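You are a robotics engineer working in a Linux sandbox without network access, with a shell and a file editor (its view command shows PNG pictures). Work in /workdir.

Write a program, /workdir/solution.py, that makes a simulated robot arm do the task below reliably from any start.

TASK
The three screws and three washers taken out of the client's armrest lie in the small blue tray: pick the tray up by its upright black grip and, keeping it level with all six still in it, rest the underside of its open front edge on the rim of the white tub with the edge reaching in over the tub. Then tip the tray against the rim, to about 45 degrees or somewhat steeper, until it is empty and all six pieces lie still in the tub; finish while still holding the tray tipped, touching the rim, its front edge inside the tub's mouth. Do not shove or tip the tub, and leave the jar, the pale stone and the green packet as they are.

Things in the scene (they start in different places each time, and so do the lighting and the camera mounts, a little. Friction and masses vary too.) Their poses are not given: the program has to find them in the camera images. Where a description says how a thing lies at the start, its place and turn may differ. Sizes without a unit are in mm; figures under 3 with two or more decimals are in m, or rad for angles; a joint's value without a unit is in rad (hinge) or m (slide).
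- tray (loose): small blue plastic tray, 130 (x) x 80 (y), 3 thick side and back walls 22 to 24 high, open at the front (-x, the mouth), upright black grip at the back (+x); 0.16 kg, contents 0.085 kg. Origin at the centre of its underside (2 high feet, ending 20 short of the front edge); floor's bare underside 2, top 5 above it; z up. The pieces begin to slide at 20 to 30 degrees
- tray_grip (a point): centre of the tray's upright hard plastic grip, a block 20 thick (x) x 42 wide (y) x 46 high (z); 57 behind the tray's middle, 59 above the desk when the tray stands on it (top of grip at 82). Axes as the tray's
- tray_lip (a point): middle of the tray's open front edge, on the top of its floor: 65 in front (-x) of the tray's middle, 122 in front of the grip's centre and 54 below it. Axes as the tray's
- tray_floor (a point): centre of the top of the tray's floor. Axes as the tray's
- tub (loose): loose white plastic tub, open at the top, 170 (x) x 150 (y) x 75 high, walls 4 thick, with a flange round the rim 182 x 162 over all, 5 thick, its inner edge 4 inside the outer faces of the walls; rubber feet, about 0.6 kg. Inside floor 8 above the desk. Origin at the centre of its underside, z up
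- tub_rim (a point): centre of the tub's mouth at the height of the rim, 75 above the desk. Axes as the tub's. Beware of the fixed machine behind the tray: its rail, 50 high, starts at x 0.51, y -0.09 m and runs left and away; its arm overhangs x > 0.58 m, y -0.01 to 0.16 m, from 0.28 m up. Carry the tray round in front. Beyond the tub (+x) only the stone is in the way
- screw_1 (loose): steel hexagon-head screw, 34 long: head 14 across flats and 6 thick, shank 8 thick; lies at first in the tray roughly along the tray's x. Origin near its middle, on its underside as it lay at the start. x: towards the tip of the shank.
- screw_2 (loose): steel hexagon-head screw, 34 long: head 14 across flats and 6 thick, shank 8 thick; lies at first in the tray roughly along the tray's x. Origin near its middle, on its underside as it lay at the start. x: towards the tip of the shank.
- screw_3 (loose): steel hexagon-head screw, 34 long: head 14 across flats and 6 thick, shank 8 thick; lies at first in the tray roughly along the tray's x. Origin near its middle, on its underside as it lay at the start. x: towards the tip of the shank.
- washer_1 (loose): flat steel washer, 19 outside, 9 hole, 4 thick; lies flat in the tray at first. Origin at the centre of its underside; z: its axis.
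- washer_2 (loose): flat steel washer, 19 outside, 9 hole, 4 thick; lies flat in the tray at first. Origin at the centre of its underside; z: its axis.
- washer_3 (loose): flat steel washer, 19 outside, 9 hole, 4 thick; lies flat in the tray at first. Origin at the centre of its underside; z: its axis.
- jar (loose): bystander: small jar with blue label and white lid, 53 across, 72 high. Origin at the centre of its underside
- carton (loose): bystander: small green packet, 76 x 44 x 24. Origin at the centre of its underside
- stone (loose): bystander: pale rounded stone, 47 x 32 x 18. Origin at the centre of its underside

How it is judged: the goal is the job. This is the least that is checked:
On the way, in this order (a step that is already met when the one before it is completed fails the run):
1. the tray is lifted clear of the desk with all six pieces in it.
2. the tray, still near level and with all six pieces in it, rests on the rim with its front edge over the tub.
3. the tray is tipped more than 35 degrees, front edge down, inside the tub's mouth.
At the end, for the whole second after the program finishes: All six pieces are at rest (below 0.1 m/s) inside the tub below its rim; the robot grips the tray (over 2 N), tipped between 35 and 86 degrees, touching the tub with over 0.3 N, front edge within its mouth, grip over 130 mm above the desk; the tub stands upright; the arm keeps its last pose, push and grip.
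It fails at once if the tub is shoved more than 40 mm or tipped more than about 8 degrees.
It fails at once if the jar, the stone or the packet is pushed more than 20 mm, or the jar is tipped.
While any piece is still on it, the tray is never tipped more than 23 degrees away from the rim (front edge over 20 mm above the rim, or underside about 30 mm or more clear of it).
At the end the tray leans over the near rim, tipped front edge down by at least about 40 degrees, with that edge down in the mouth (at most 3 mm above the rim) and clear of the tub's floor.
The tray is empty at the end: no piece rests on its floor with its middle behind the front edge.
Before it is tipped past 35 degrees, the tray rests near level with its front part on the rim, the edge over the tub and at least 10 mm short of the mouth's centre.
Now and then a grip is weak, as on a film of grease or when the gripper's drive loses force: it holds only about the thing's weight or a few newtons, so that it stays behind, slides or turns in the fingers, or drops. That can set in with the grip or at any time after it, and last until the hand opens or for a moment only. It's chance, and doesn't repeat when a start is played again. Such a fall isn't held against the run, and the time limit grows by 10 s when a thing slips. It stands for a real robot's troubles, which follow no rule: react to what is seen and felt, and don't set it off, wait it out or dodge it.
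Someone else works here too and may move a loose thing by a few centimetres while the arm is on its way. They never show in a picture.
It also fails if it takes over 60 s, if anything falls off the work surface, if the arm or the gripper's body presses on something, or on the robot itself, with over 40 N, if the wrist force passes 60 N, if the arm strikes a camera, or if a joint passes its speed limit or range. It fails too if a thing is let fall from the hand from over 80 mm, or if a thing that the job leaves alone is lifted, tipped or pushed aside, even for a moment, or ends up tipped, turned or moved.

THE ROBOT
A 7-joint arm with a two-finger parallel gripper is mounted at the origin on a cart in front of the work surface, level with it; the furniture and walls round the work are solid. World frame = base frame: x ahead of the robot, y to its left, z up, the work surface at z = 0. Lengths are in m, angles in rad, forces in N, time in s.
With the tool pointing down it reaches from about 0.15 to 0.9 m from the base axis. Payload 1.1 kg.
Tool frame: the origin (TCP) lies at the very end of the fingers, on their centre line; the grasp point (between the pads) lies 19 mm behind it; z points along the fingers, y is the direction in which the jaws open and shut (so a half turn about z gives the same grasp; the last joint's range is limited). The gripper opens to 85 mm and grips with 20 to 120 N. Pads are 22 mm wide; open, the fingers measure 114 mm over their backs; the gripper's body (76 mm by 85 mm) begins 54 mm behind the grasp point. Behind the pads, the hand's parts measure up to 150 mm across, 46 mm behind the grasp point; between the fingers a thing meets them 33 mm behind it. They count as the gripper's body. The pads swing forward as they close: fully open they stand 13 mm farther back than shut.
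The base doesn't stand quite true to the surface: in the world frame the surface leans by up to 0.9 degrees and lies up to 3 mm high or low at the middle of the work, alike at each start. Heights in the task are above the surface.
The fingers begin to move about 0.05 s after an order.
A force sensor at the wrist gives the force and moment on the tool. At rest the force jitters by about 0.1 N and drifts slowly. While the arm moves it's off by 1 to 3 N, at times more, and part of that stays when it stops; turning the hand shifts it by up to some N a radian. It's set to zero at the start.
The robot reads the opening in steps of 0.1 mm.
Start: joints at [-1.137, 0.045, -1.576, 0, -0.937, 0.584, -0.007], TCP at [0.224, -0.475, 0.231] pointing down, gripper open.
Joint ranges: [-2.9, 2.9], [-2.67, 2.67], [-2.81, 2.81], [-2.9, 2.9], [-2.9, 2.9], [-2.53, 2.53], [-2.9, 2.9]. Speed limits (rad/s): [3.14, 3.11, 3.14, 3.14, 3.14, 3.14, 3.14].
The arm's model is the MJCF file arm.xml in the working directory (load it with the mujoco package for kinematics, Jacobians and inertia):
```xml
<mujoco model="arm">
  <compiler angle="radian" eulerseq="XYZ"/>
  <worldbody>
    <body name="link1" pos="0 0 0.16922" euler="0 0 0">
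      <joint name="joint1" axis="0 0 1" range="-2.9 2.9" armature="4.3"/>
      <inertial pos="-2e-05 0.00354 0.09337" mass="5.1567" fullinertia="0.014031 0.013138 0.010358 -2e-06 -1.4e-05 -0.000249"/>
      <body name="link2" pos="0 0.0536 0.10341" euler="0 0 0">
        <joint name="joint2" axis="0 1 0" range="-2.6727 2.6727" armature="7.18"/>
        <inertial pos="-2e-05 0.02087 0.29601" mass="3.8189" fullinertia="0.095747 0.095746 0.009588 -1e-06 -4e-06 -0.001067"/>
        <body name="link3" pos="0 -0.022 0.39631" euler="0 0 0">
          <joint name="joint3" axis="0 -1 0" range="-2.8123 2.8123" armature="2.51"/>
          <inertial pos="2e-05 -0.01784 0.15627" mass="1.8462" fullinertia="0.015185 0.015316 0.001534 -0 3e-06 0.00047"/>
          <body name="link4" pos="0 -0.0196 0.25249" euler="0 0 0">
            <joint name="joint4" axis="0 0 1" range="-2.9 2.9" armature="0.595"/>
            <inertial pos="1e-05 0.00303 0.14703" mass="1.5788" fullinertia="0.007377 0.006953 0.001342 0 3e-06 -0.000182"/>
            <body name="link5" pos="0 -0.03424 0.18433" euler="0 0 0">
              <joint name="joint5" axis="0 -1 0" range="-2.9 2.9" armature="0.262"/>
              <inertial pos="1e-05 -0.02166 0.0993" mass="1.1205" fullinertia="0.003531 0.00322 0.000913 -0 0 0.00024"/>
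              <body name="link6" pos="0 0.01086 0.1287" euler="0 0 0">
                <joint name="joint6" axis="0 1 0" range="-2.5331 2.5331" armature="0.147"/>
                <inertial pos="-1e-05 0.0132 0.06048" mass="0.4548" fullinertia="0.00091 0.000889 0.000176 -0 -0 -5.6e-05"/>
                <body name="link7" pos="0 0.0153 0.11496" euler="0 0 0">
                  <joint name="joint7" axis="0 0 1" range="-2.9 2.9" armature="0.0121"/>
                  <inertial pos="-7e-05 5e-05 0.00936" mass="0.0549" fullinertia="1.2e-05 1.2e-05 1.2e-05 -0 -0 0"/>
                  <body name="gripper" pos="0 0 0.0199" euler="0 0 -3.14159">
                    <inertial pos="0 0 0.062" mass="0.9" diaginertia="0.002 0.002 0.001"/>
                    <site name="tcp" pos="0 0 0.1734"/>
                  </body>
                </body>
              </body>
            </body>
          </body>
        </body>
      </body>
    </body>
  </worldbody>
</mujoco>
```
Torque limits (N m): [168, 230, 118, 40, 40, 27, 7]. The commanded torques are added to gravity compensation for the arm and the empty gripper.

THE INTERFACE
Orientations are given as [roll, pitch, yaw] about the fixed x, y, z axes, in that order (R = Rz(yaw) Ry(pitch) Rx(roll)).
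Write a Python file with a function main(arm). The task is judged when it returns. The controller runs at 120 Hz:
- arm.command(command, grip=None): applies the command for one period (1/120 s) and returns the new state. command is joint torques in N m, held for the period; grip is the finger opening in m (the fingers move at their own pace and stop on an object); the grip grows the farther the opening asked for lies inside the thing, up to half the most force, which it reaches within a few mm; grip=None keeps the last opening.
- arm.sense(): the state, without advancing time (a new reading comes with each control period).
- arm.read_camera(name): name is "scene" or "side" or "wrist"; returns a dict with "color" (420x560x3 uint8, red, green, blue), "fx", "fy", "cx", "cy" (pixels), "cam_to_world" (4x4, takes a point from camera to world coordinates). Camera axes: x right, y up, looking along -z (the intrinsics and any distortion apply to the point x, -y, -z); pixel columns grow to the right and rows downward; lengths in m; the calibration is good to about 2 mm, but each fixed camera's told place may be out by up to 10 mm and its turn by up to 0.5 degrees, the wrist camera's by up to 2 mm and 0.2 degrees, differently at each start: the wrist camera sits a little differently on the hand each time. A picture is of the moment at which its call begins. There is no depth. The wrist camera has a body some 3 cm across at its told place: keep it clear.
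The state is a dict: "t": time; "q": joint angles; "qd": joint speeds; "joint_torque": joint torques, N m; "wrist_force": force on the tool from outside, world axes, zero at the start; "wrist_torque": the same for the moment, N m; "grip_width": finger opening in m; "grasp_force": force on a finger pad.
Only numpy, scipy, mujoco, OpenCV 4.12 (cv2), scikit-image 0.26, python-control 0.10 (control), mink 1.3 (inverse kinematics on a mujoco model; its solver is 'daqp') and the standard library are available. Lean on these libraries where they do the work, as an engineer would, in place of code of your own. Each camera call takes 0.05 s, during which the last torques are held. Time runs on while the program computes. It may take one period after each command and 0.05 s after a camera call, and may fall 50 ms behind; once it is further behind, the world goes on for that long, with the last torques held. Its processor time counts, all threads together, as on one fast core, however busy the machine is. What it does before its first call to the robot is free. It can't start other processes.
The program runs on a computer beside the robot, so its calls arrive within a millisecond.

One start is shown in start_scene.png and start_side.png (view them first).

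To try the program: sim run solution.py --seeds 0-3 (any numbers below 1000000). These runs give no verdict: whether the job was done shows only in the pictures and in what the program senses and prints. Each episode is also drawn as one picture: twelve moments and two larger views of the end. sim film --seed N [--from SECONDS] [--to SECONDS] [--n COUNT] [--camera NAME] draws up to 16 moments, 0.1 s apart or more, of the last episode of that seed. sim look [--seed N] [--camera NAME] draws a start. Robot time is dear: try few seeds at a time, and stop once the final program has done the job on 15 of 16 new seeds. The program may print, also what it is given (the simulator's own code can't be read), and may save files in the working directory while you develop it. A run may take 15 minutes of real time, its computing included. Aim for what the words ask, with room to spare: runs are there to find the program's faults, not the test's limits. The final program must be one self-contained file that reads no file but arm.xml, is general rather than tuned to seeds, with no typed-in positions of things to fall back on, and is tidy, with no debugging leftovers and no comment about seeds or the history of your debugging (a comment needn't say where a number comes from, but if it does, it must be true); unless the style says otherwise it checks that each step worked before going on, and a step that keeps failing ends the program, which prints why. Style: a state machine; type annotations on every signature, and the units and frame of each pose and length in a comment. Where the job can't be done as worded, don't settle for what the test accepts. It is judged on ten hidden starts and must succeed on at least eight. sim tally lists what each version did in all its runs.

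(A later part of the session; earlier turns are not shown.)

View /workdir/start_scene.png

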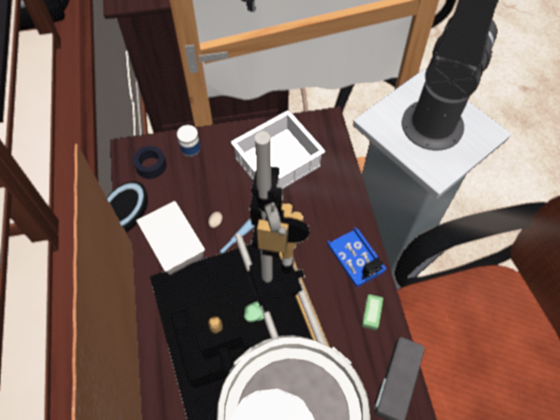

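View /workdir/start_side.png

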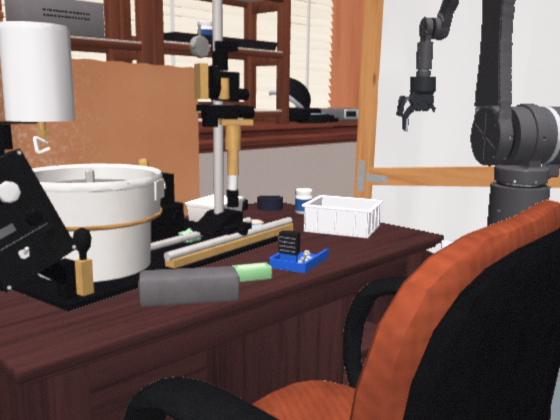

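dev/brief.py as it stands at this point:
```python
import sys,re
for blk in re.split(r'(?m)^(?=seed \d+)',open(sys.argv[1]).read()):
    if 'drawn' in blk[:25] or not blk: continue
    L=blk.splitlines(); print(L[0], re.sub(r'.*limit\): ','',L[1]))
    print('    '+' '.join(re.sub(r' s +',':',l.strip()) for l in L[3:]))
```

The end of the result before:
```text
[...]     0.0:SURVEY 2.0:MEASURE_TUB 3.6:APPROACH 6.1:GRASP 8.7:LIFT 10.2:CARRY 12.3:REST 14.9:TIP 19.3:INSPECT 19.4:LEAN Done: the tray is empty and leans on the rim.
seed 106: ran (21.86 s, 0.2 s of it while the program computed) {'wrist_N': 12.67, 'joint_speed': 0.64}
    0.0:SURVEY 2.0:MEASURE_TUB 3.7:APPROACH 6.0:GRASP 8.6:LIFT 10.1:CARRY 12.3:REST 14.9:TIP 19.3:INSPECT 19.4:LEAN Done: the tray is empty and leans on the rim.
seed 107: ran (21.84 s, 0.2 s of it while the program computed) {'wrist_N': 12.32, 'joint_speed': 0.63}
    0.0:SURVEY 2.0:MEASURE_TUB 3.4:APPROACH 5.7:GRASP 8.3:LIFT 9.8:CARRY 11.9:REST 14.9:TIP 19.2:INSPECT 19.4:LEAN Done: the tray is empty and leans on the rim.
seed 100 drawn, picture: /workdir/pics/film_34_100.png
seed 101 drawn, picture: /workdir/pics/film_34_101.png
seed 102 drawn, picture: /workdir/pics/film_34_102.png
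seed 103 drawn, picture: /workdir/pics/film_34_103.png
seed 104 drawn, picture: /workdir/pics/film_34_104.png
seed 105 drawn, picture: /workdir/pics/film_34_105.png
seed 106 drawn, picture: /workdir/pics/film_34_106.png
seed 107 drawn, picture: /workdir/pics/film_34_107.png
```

```bash
cd /workdir; sim film --seed 100 --from 22 --to 30 --n 1 --camera scene; sim film --seed 100 --from 14.6 --to 18.6 --n 4 --camera side; python -c "
import cv2,glob
for f in sorted(glob.glob('pics/part*100*')): print(f,cv2.imread(f).shape)
import numpy as np
im=[cv2.imread(f'pics/film_34_{s}.png')[675:] for s in range(100,108)]
im=[np.hstack([i[60:400,300:600],cv2.resize(i[110:280,860:1110],None,fx=2,fy=2,interpolation=cv2.INTER_CUBIC)]) for i in im]
cv2.imwrite('m.png',np.vstack([np.hstack(im[i:i+2]) for i in range(0,8,2)]))"
```

View /workdir/m.png

```text
picture: /workdir/pics/part_1_100.png
picture: /workdir/pics/part_2_100.png
pics/part_1_100.png (450, 1200, 3)
pics/part_2_100.png (900, 1200, 3)
```

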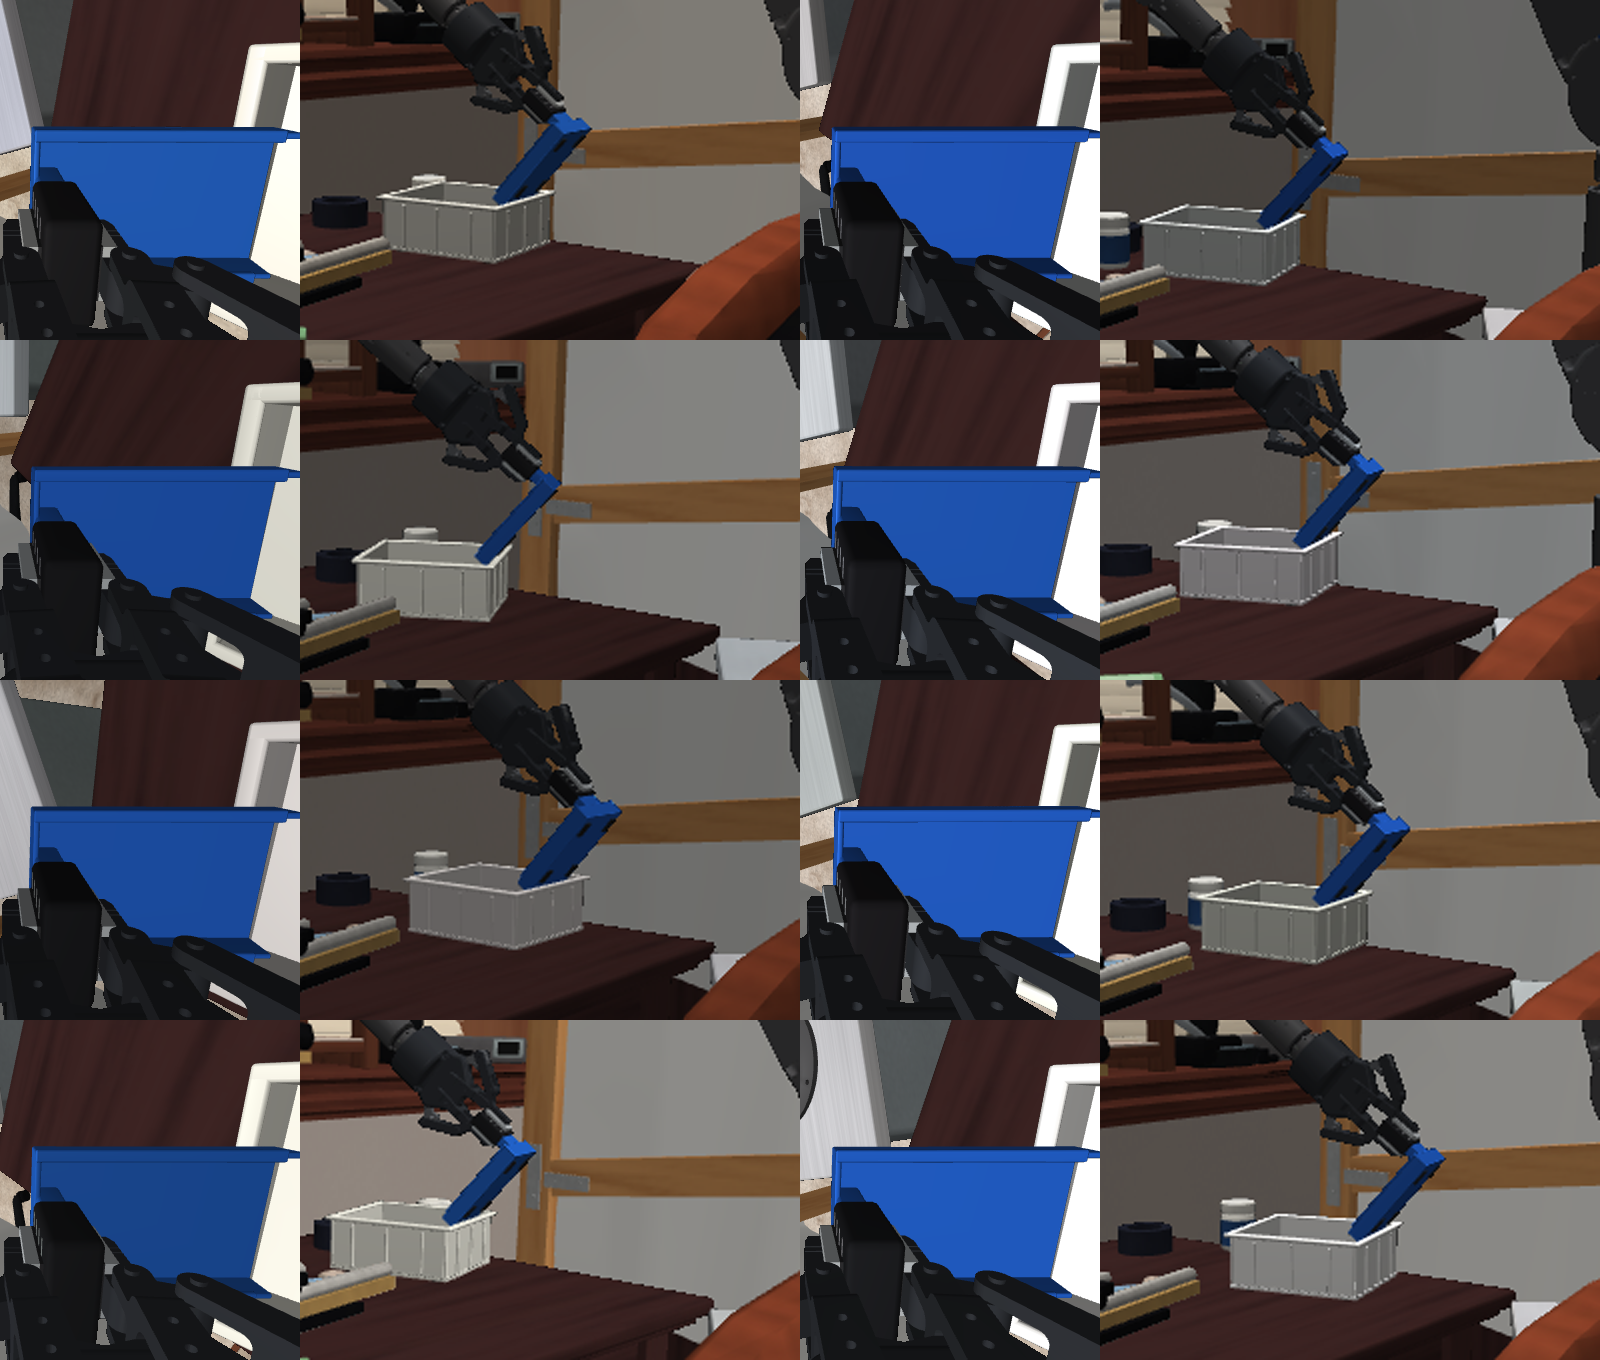

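```bash
cd /workdir; sim run solution.py --seeds 108-115 > dev/fin2.txt; python dev/brief.py dev/fin2.txt; grep drawn dev/fin2.txt; for s in $(seq 100 115); do T=$(grep -hoP "seed $s: ran \(\K[0-9.]+" dev/fin1.txt dev/fin2.txt); sim film --seed $s --from $(python -c "print($T-0.15)") --to $T --n 1 --camera scene | cut -d' ' -f2; done > dev/parts.txt; python -c "
import cv2,numpy as np
F=open('dev/parts.txt').read().split()
im=[cv2.resize(cv2.imread(f)[85:255,170:380],None,fx=2.2,fy=2.2,interpolation=cv2.INTER_CUBIC) for f in F]
cv2.imwrite('m.png',np.vstack([np.hstack(im[i:i+4]) for i in range(0,16,4)]))"
```

View /workdir/m.png

View /workdir/pics/part_2_100.png

```text
seed 108: ran (25.55 s, 0.17 s of it while the program computed) {'wrist_N': 15.52, 'joint_speed': 0.62}
    0.0:SURVEY 2.0:MEASURE_TUB 3.6:APPROACH 5.5:GRASP 8.1:the fingers did not close firmly on the grip 8.1:LET_GO 9.5:APPROACH 9.9:GRASP 12.5:LIFT 14.0:CARRY 16.0:REST 18.6:TIP 22.9:INSPECT 23.0:LEAN Done: the tray is empty and leans on the rim.
seed 109: ran (22.02 s, 0.17 s of it while the program computed) {'wrist_N': 14.13, 'joint_speed': 0.66}
    0.0:SURVEY 2.0:MEASURE_TUB 3.6:APPROACH 6.0:GRASP 8.6:LIFT 10.1:CARRY 12.4:REST 15.1:TIP 19.4:INSPECT 19.5:LEAN Done: the tray is empty and leans on the rim.
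seed 110: ran (22.06 s, 0.17 s of it while the program computed) {'wrist_N': 15.39, 'joint_speed': 0.62}
    0.0:SURVEY 2.0:MEASURE_TUB 3.3:APPROACH 5.9:GRASP 8.5:LIFT 10.0:CARRY 12.4:REST 15.1:TIP 19.4:INSPECT 19.6:LEAN Done: the tray is empty and leans on the rim.
seed 111: ran (22.69 s, 0.17 s of it while the program computed) {'wrist_N': 14.43, 'joint_speed': 0.65}
    0.0:SURVEY 2.0:MEASURE_TUB 3.4:APPROACH 5.6:GRASP 8.2:LIFT 10.2:CARRY 12.5:the tray has slid 5 mm down the pads 12.6:REST 15.7:TIP 20.1:INSPECT 20.2:LEAN Done: the tray is empty and leans on the rim.
seed 112: ran (21.95 s, 0.17 s of it while the program computed) {'wrist_N': 13.94, 'joint_speed': 0.64}
    0.0:SURVEY 2.0:MEASURE_TUB 3.7:APPROACH 5.8:GRASP 8.4:LIFT 9.9:CARRY 12.3:REST 15.0:TIP 19.3:INSPECT 19.4:LEAN Done: the tray is empty and leans on the rim.
seed 113: ran (22.62 s, 0.17 s of it while the program computed) {'wrist_N': 14.66, 'joint_speed': 0.66}
    0.0:SURVEY 2.0:MEASURE_TUB 3.6:APPROACH 5.6:APPROACH 6.1:GRASP 8.7:LIFT 10.2:CARRY 13.0:REST 15.6:TIP 19.9:INSPECT 20.1:LEAN Done: the tray is empty and leans on the rim.
seed 114: ran (36.79 s, 0.17 s of it while the program computed) {'wrist_N': 13.65, 'joint_speed': 0.66}
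    0.0:SURVEY 2.0:MEASURE_TUB 3.4:APPROACH 5.8:GRASP 8.4:the fingers did not close firmly on the grip 8.4:LET_GO 9.8:APPROACH 10.2:GRASP 12.8:LIFT 14.3:CARRY 15.5:the grip gives as the tray is carried 15.5:PUT_BACK 18.7:LET_GO 20.1:APPROACH 20.5:GRASP 23.1:LIFT 24.6:CARRY 27.0:REST 29.8:TIP 34.2:INSPECT 34.3:LEAN Done: the tray is empty and leans on the rim.
seed 115: ran (22.29 s, 0.16 s of it while the program computed) {'wrist_N': 14.04, 'joint_speed': 0.65}
    0.0:SURVEY 2.0:MEASURE_TUB 3.6:APPROACH 6.0:GRASP 8.6:LIFT 10.1:CARRY 12.5:REST 15.3:TIP 19.7:INSPECT 19.8:LEAN Done: the tray is empty and leans on the rim.
seed 108 drawn, picture: /workdir/pics/film_42_108.png
seed 109 drawn, picture: /workdir/pics/film_42_109.png
seed 110 drawn, picture: /workdir/pics/film_42_110.png
seed 111 drawn, picture: /workdir/pics/film_42_111.png
seed 112 drawn, picture: /workdir/pics/film_42_112.png
seed 113 drawn, picture: /workdir/pics/film_42_113.png
seed 114 drawn, picture: /workdir/pics/film_42_114.png
seed 115 drawn, picture: /workdir/pics/film_42_115.png
```

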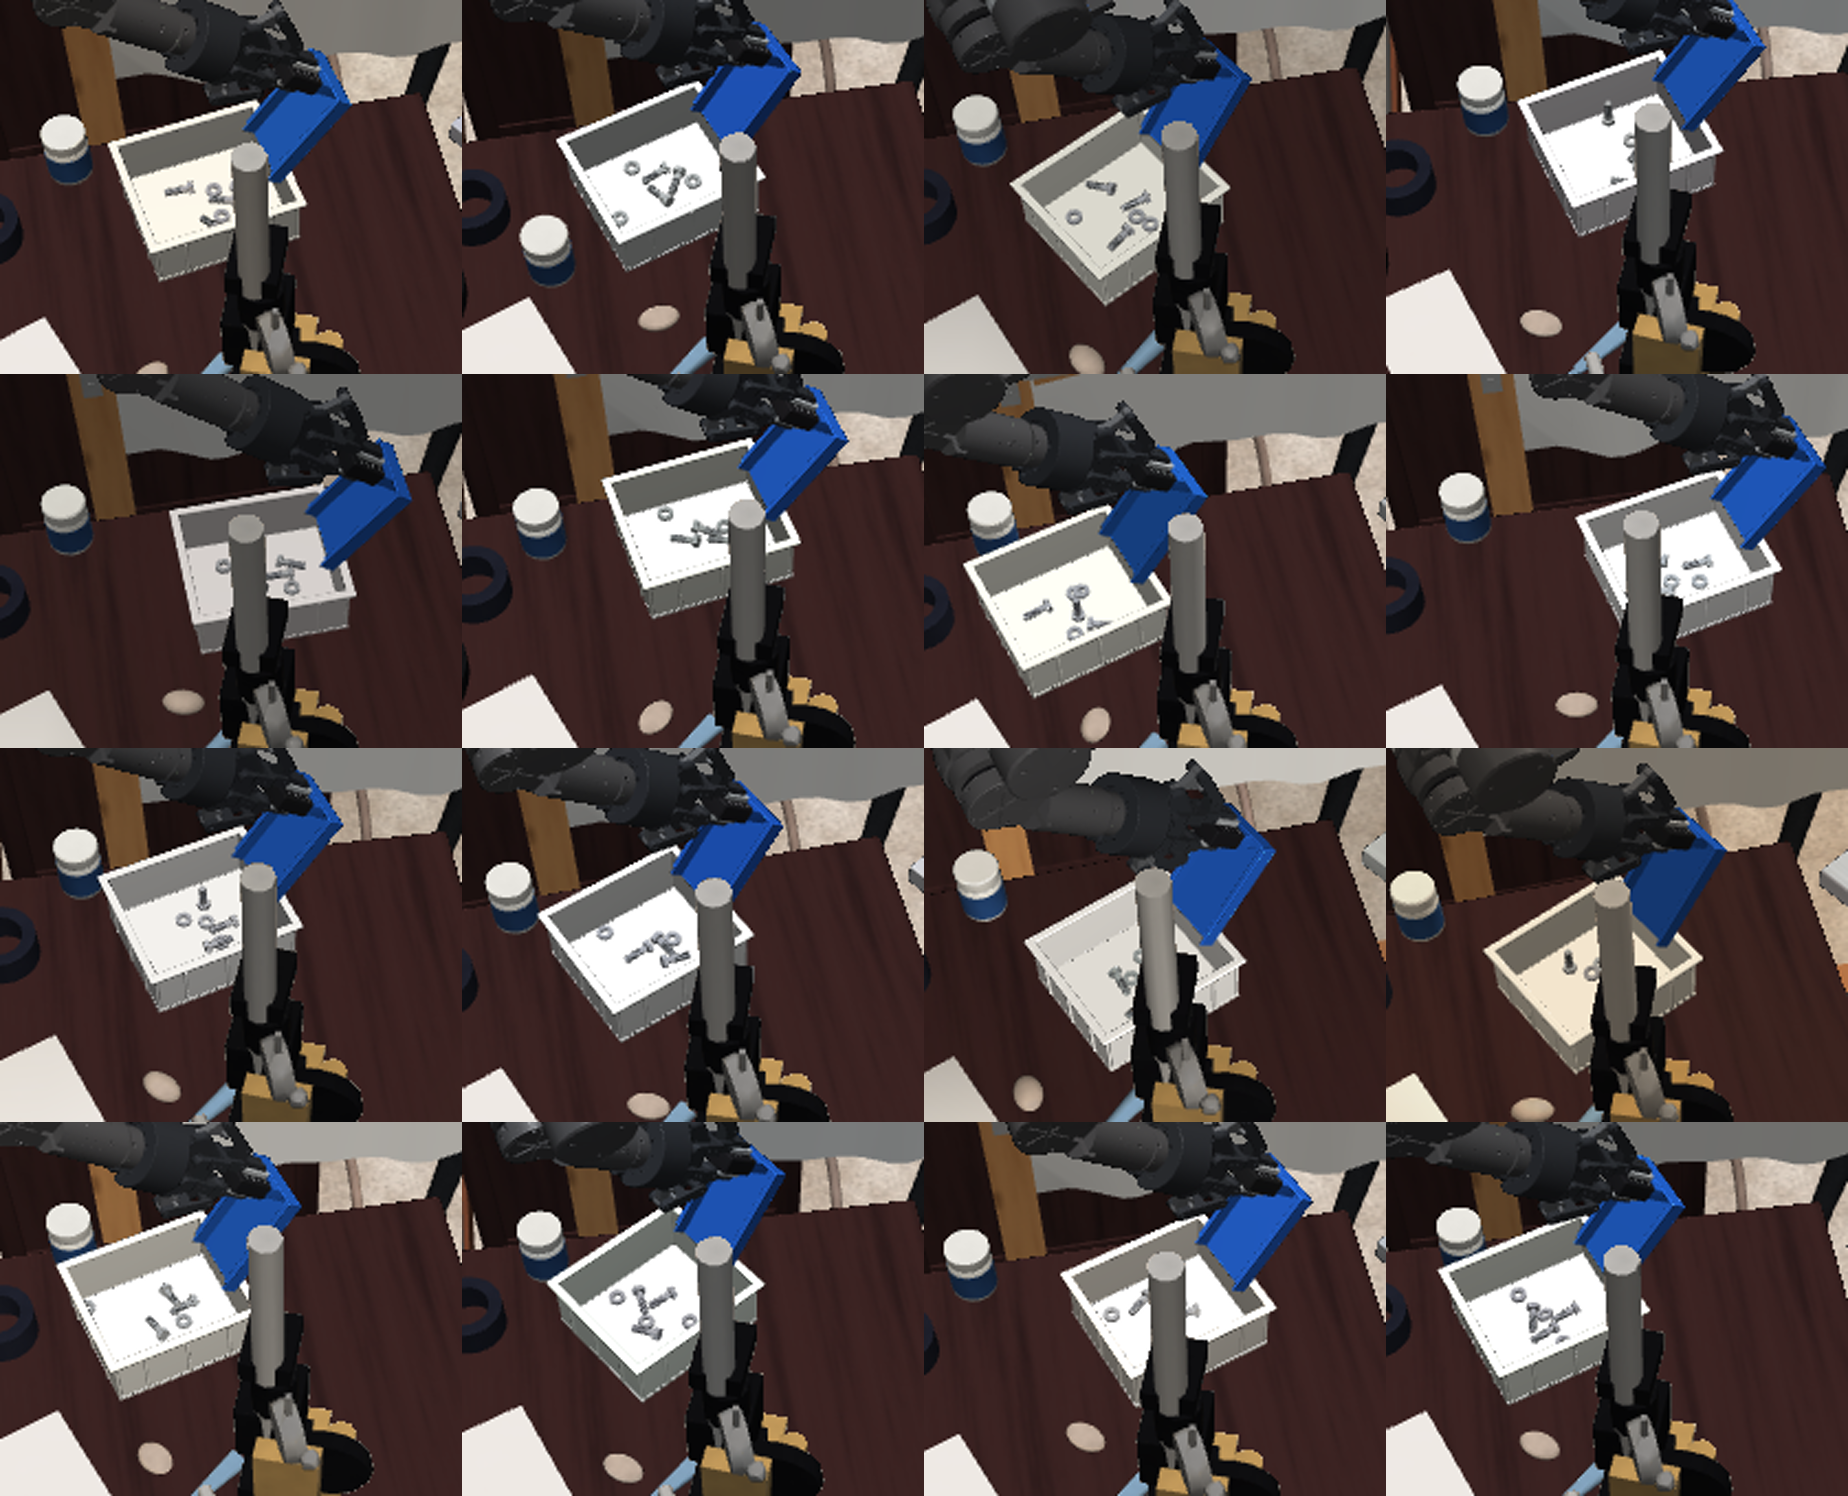

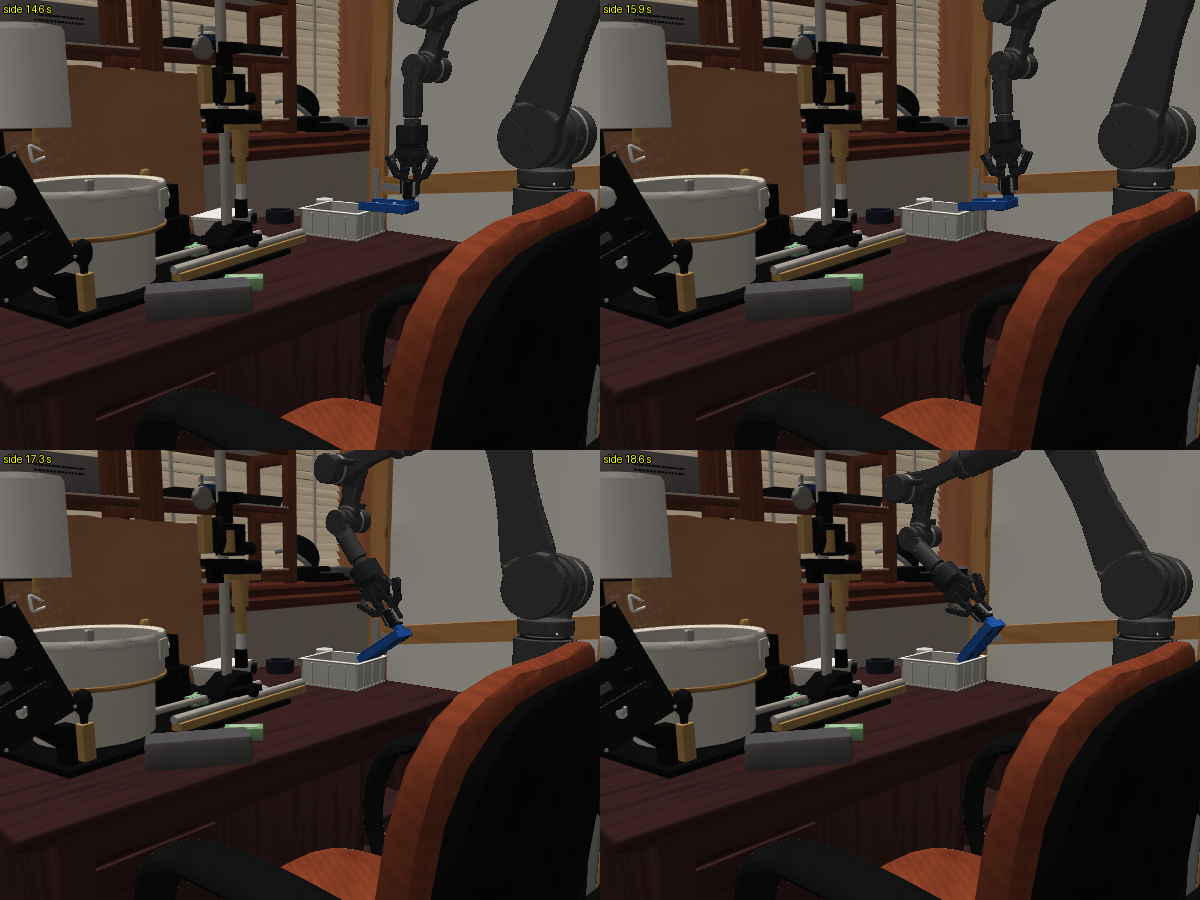

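```bash
cd /workdir; python - <<'E'
import subprocess,re,cv2,numpy as np
txt=open('dev/fin1.txt').read()+open('dev/fin2.txt').read()
def fr(s,t):
    o=subprocess.run(f'sim film --seed {s} --from {t:.2f} --to {t+.1:.2f} --n 1 --camera scene',shell=True,capture_output=True,text=True).stdout.split()[-1]; return cv2.imread(o)[:,:600]
ims=[]
for s,T in re.findall(r'seed (\d+): ran \(([\d.]+)',txt):
    T=float(T); a,b,c=fr(s,0),fr(s,T-1.3),fr(s,T-.15)
    print(s,'pixels changed in last second',int((cv2.absdiff(b,c)[20:].max(2)>40).sum()))
    d=cv2.absdiff(a,c).max(2)>30; v=(c*.6).astype('u1'); v[d]=(0,0,255); ims.append(cv2.resize(v[90:390,150:450],None,fx=1.45,fy=1.45,interpolation=cv2.INTER_NEAREST))
cv2.imwrite('m.png',np.vstack([np.hstack(ims[i:i+4]) for i in range(0,16,4)]))
E
cp $(sim film --seed 114 --from 14.8 --to 19 --n 12 --camera wrist | cut -d' ' -f2) m2.png; sim tally solution.py
```

View /workdir/m.png

View /workdir/m2.png

```text
100 pixels changed in last second 7
101 pixels changed in last second 1
102 pixels changed in last second 1
103 pixels changed in last second 0
104 pixels changed in last second 0
105 pixels changed in last second 5
106 pixels changed in last second 2
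107 pixels changed in last second 5
108 pixels changed in last second 6
109 pixels changed in last second 3
110 pixels changed in last second 4
111 pixels changed in last second 0
112 pixels changed in last second 5
113 pixels changed in last second 8
114 pixels changed in last second 0
115 pixels changed in last second 3
versions 1-2: 2 runs
version 3, dev/rec.py: 1 runs, on seeds 1; peak wrist force 12 N, highest fall 0 mm, largest shift of a thing to be left alone 0 mm
version 4, dev/rec.py: 1 runs, on seeds 1; peak wrist force 19 N, highest fall 0 mm, largest shift of a thing to be left alone 0 mm
version 5, dev/rec.py: 1 runs, on seeds 1; peak wrist force 13 N, highest fall 37 mm, largest shift of a thing to be left alone 0 mm
version 6, dev/rec.py: 4 runs, on seeds 2-5; peak wrist force 15 N, highest fall 47 mm, largest shift of a thing to be left alone 0 mm
version 7, dev/rec.py: 4 runs, on seeds 5,11,21,23; peak wrist force 15 N, highest fall 39 mm, largest shift of a thing to be left alone 0 mm
version 8, dev/rec.py: 8 runs, on seeds 12-19; peak wrist force 16 N, highest fall 40 mm, largest shift of a thing to be left alone 0 mm
version 9, dev/ia.py: 1 runs, on seeds 30; peak wrist force 13 N, highest fall 42 mm, largest shift of a thing to be left alone 0 mm
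version 10, dev/ib.py: 1 runs, on seeds 31; peak wrist force 13 N, highest fall 32 mm, largest shift of a thing to be left alone 0 mm
version 11, dev/ic.py: 1 runs, on seeds 32; peak wrist force 13 N, highest fall 39 mm, largest shift of a thing to be left alone 0 mm
version 12, dev/ia.py: 1 runs, on seeds 33; peak wrist force 17 N, highest fall 41 mm, largest shift of a thing to be left alone 0 mm
version 13, dev/ib.py: 1 runs, on seeds 34; peak wrist force 14 N, highest fall 697 mm, largest shift of a thing to be left alone 0 mm
version 14, solution.py as it stands: 16 runs, on seeds 100-115; peak wrist force 18 N, highest fall 42 mm, largest shift of a thing to be left alone 0 mm
```

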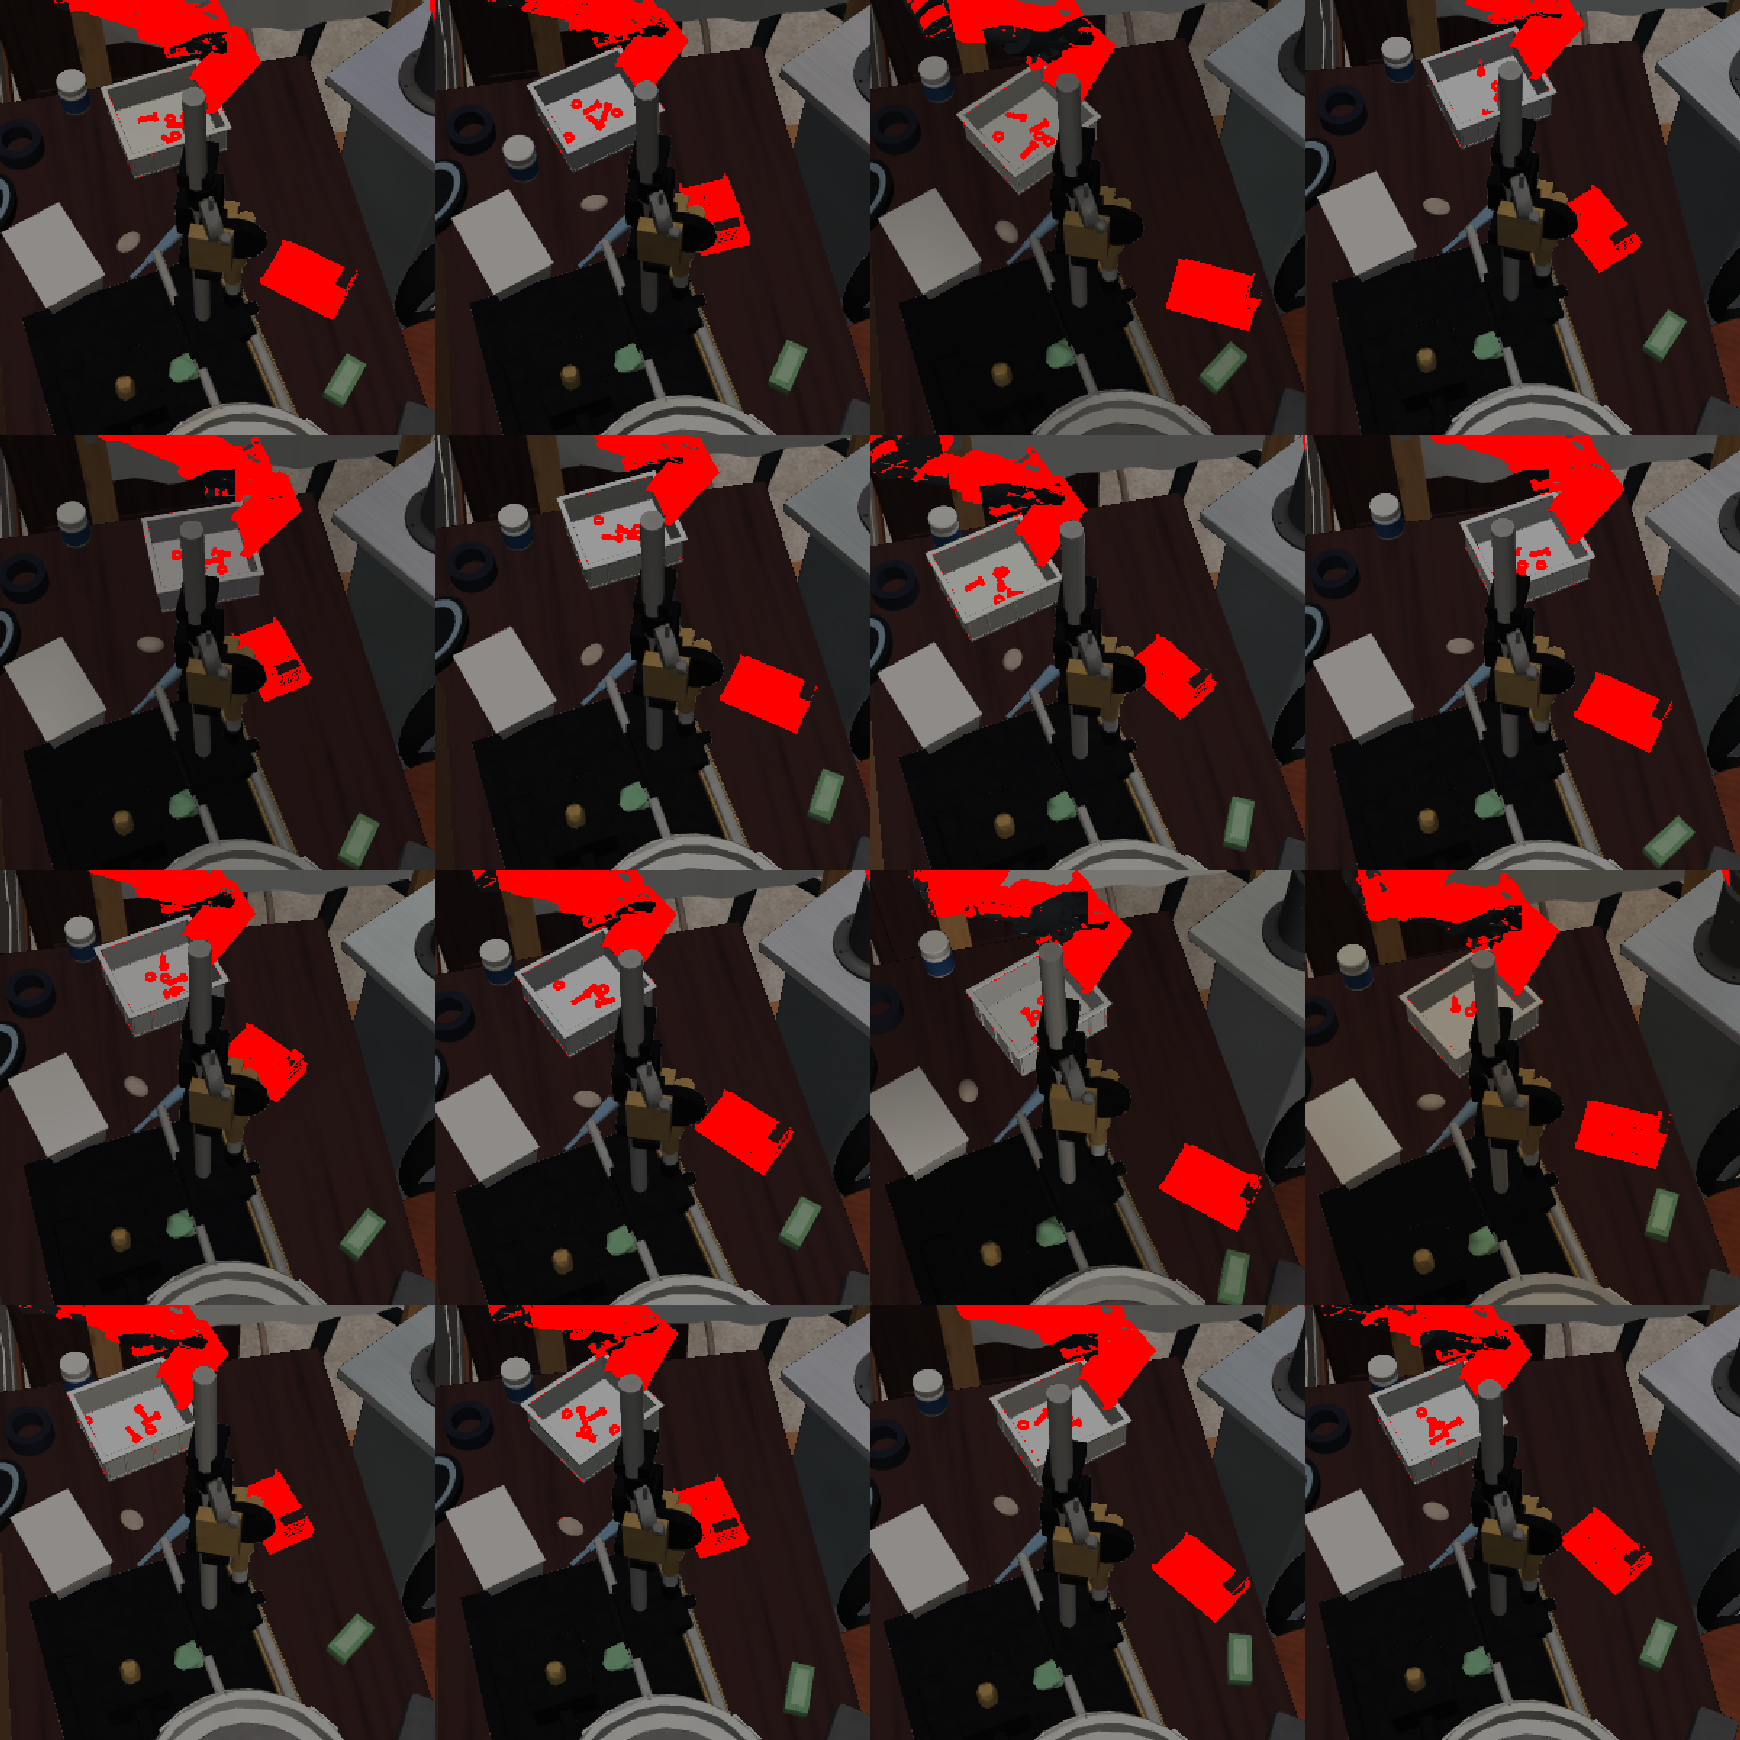

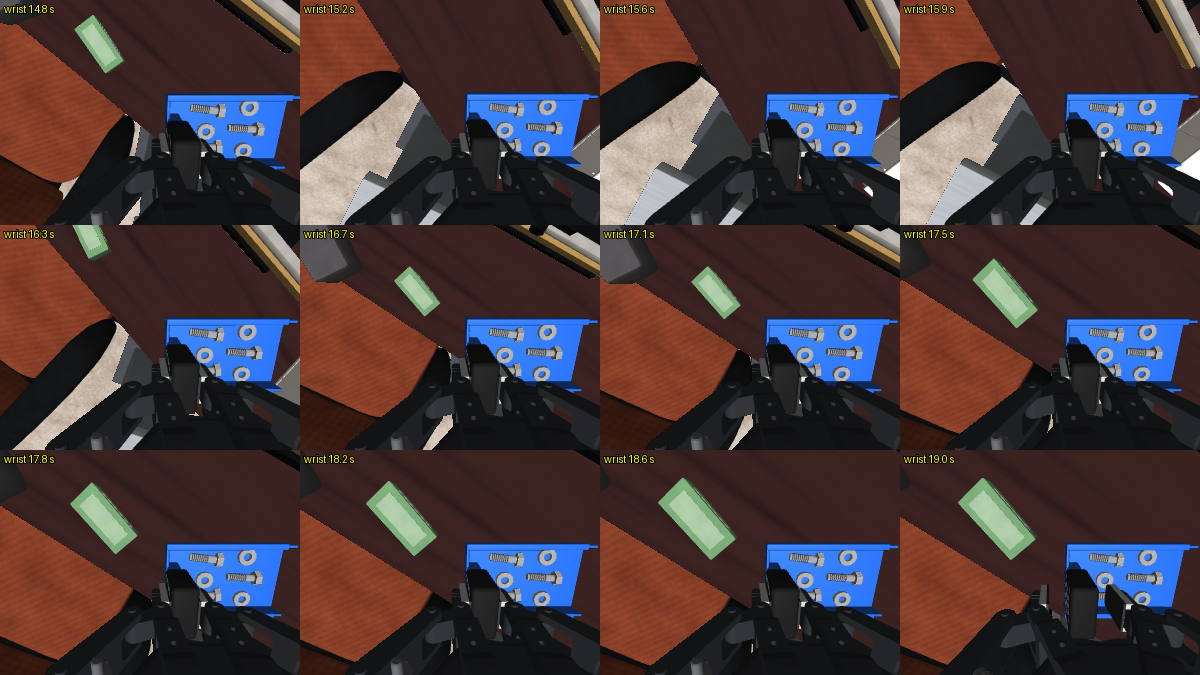

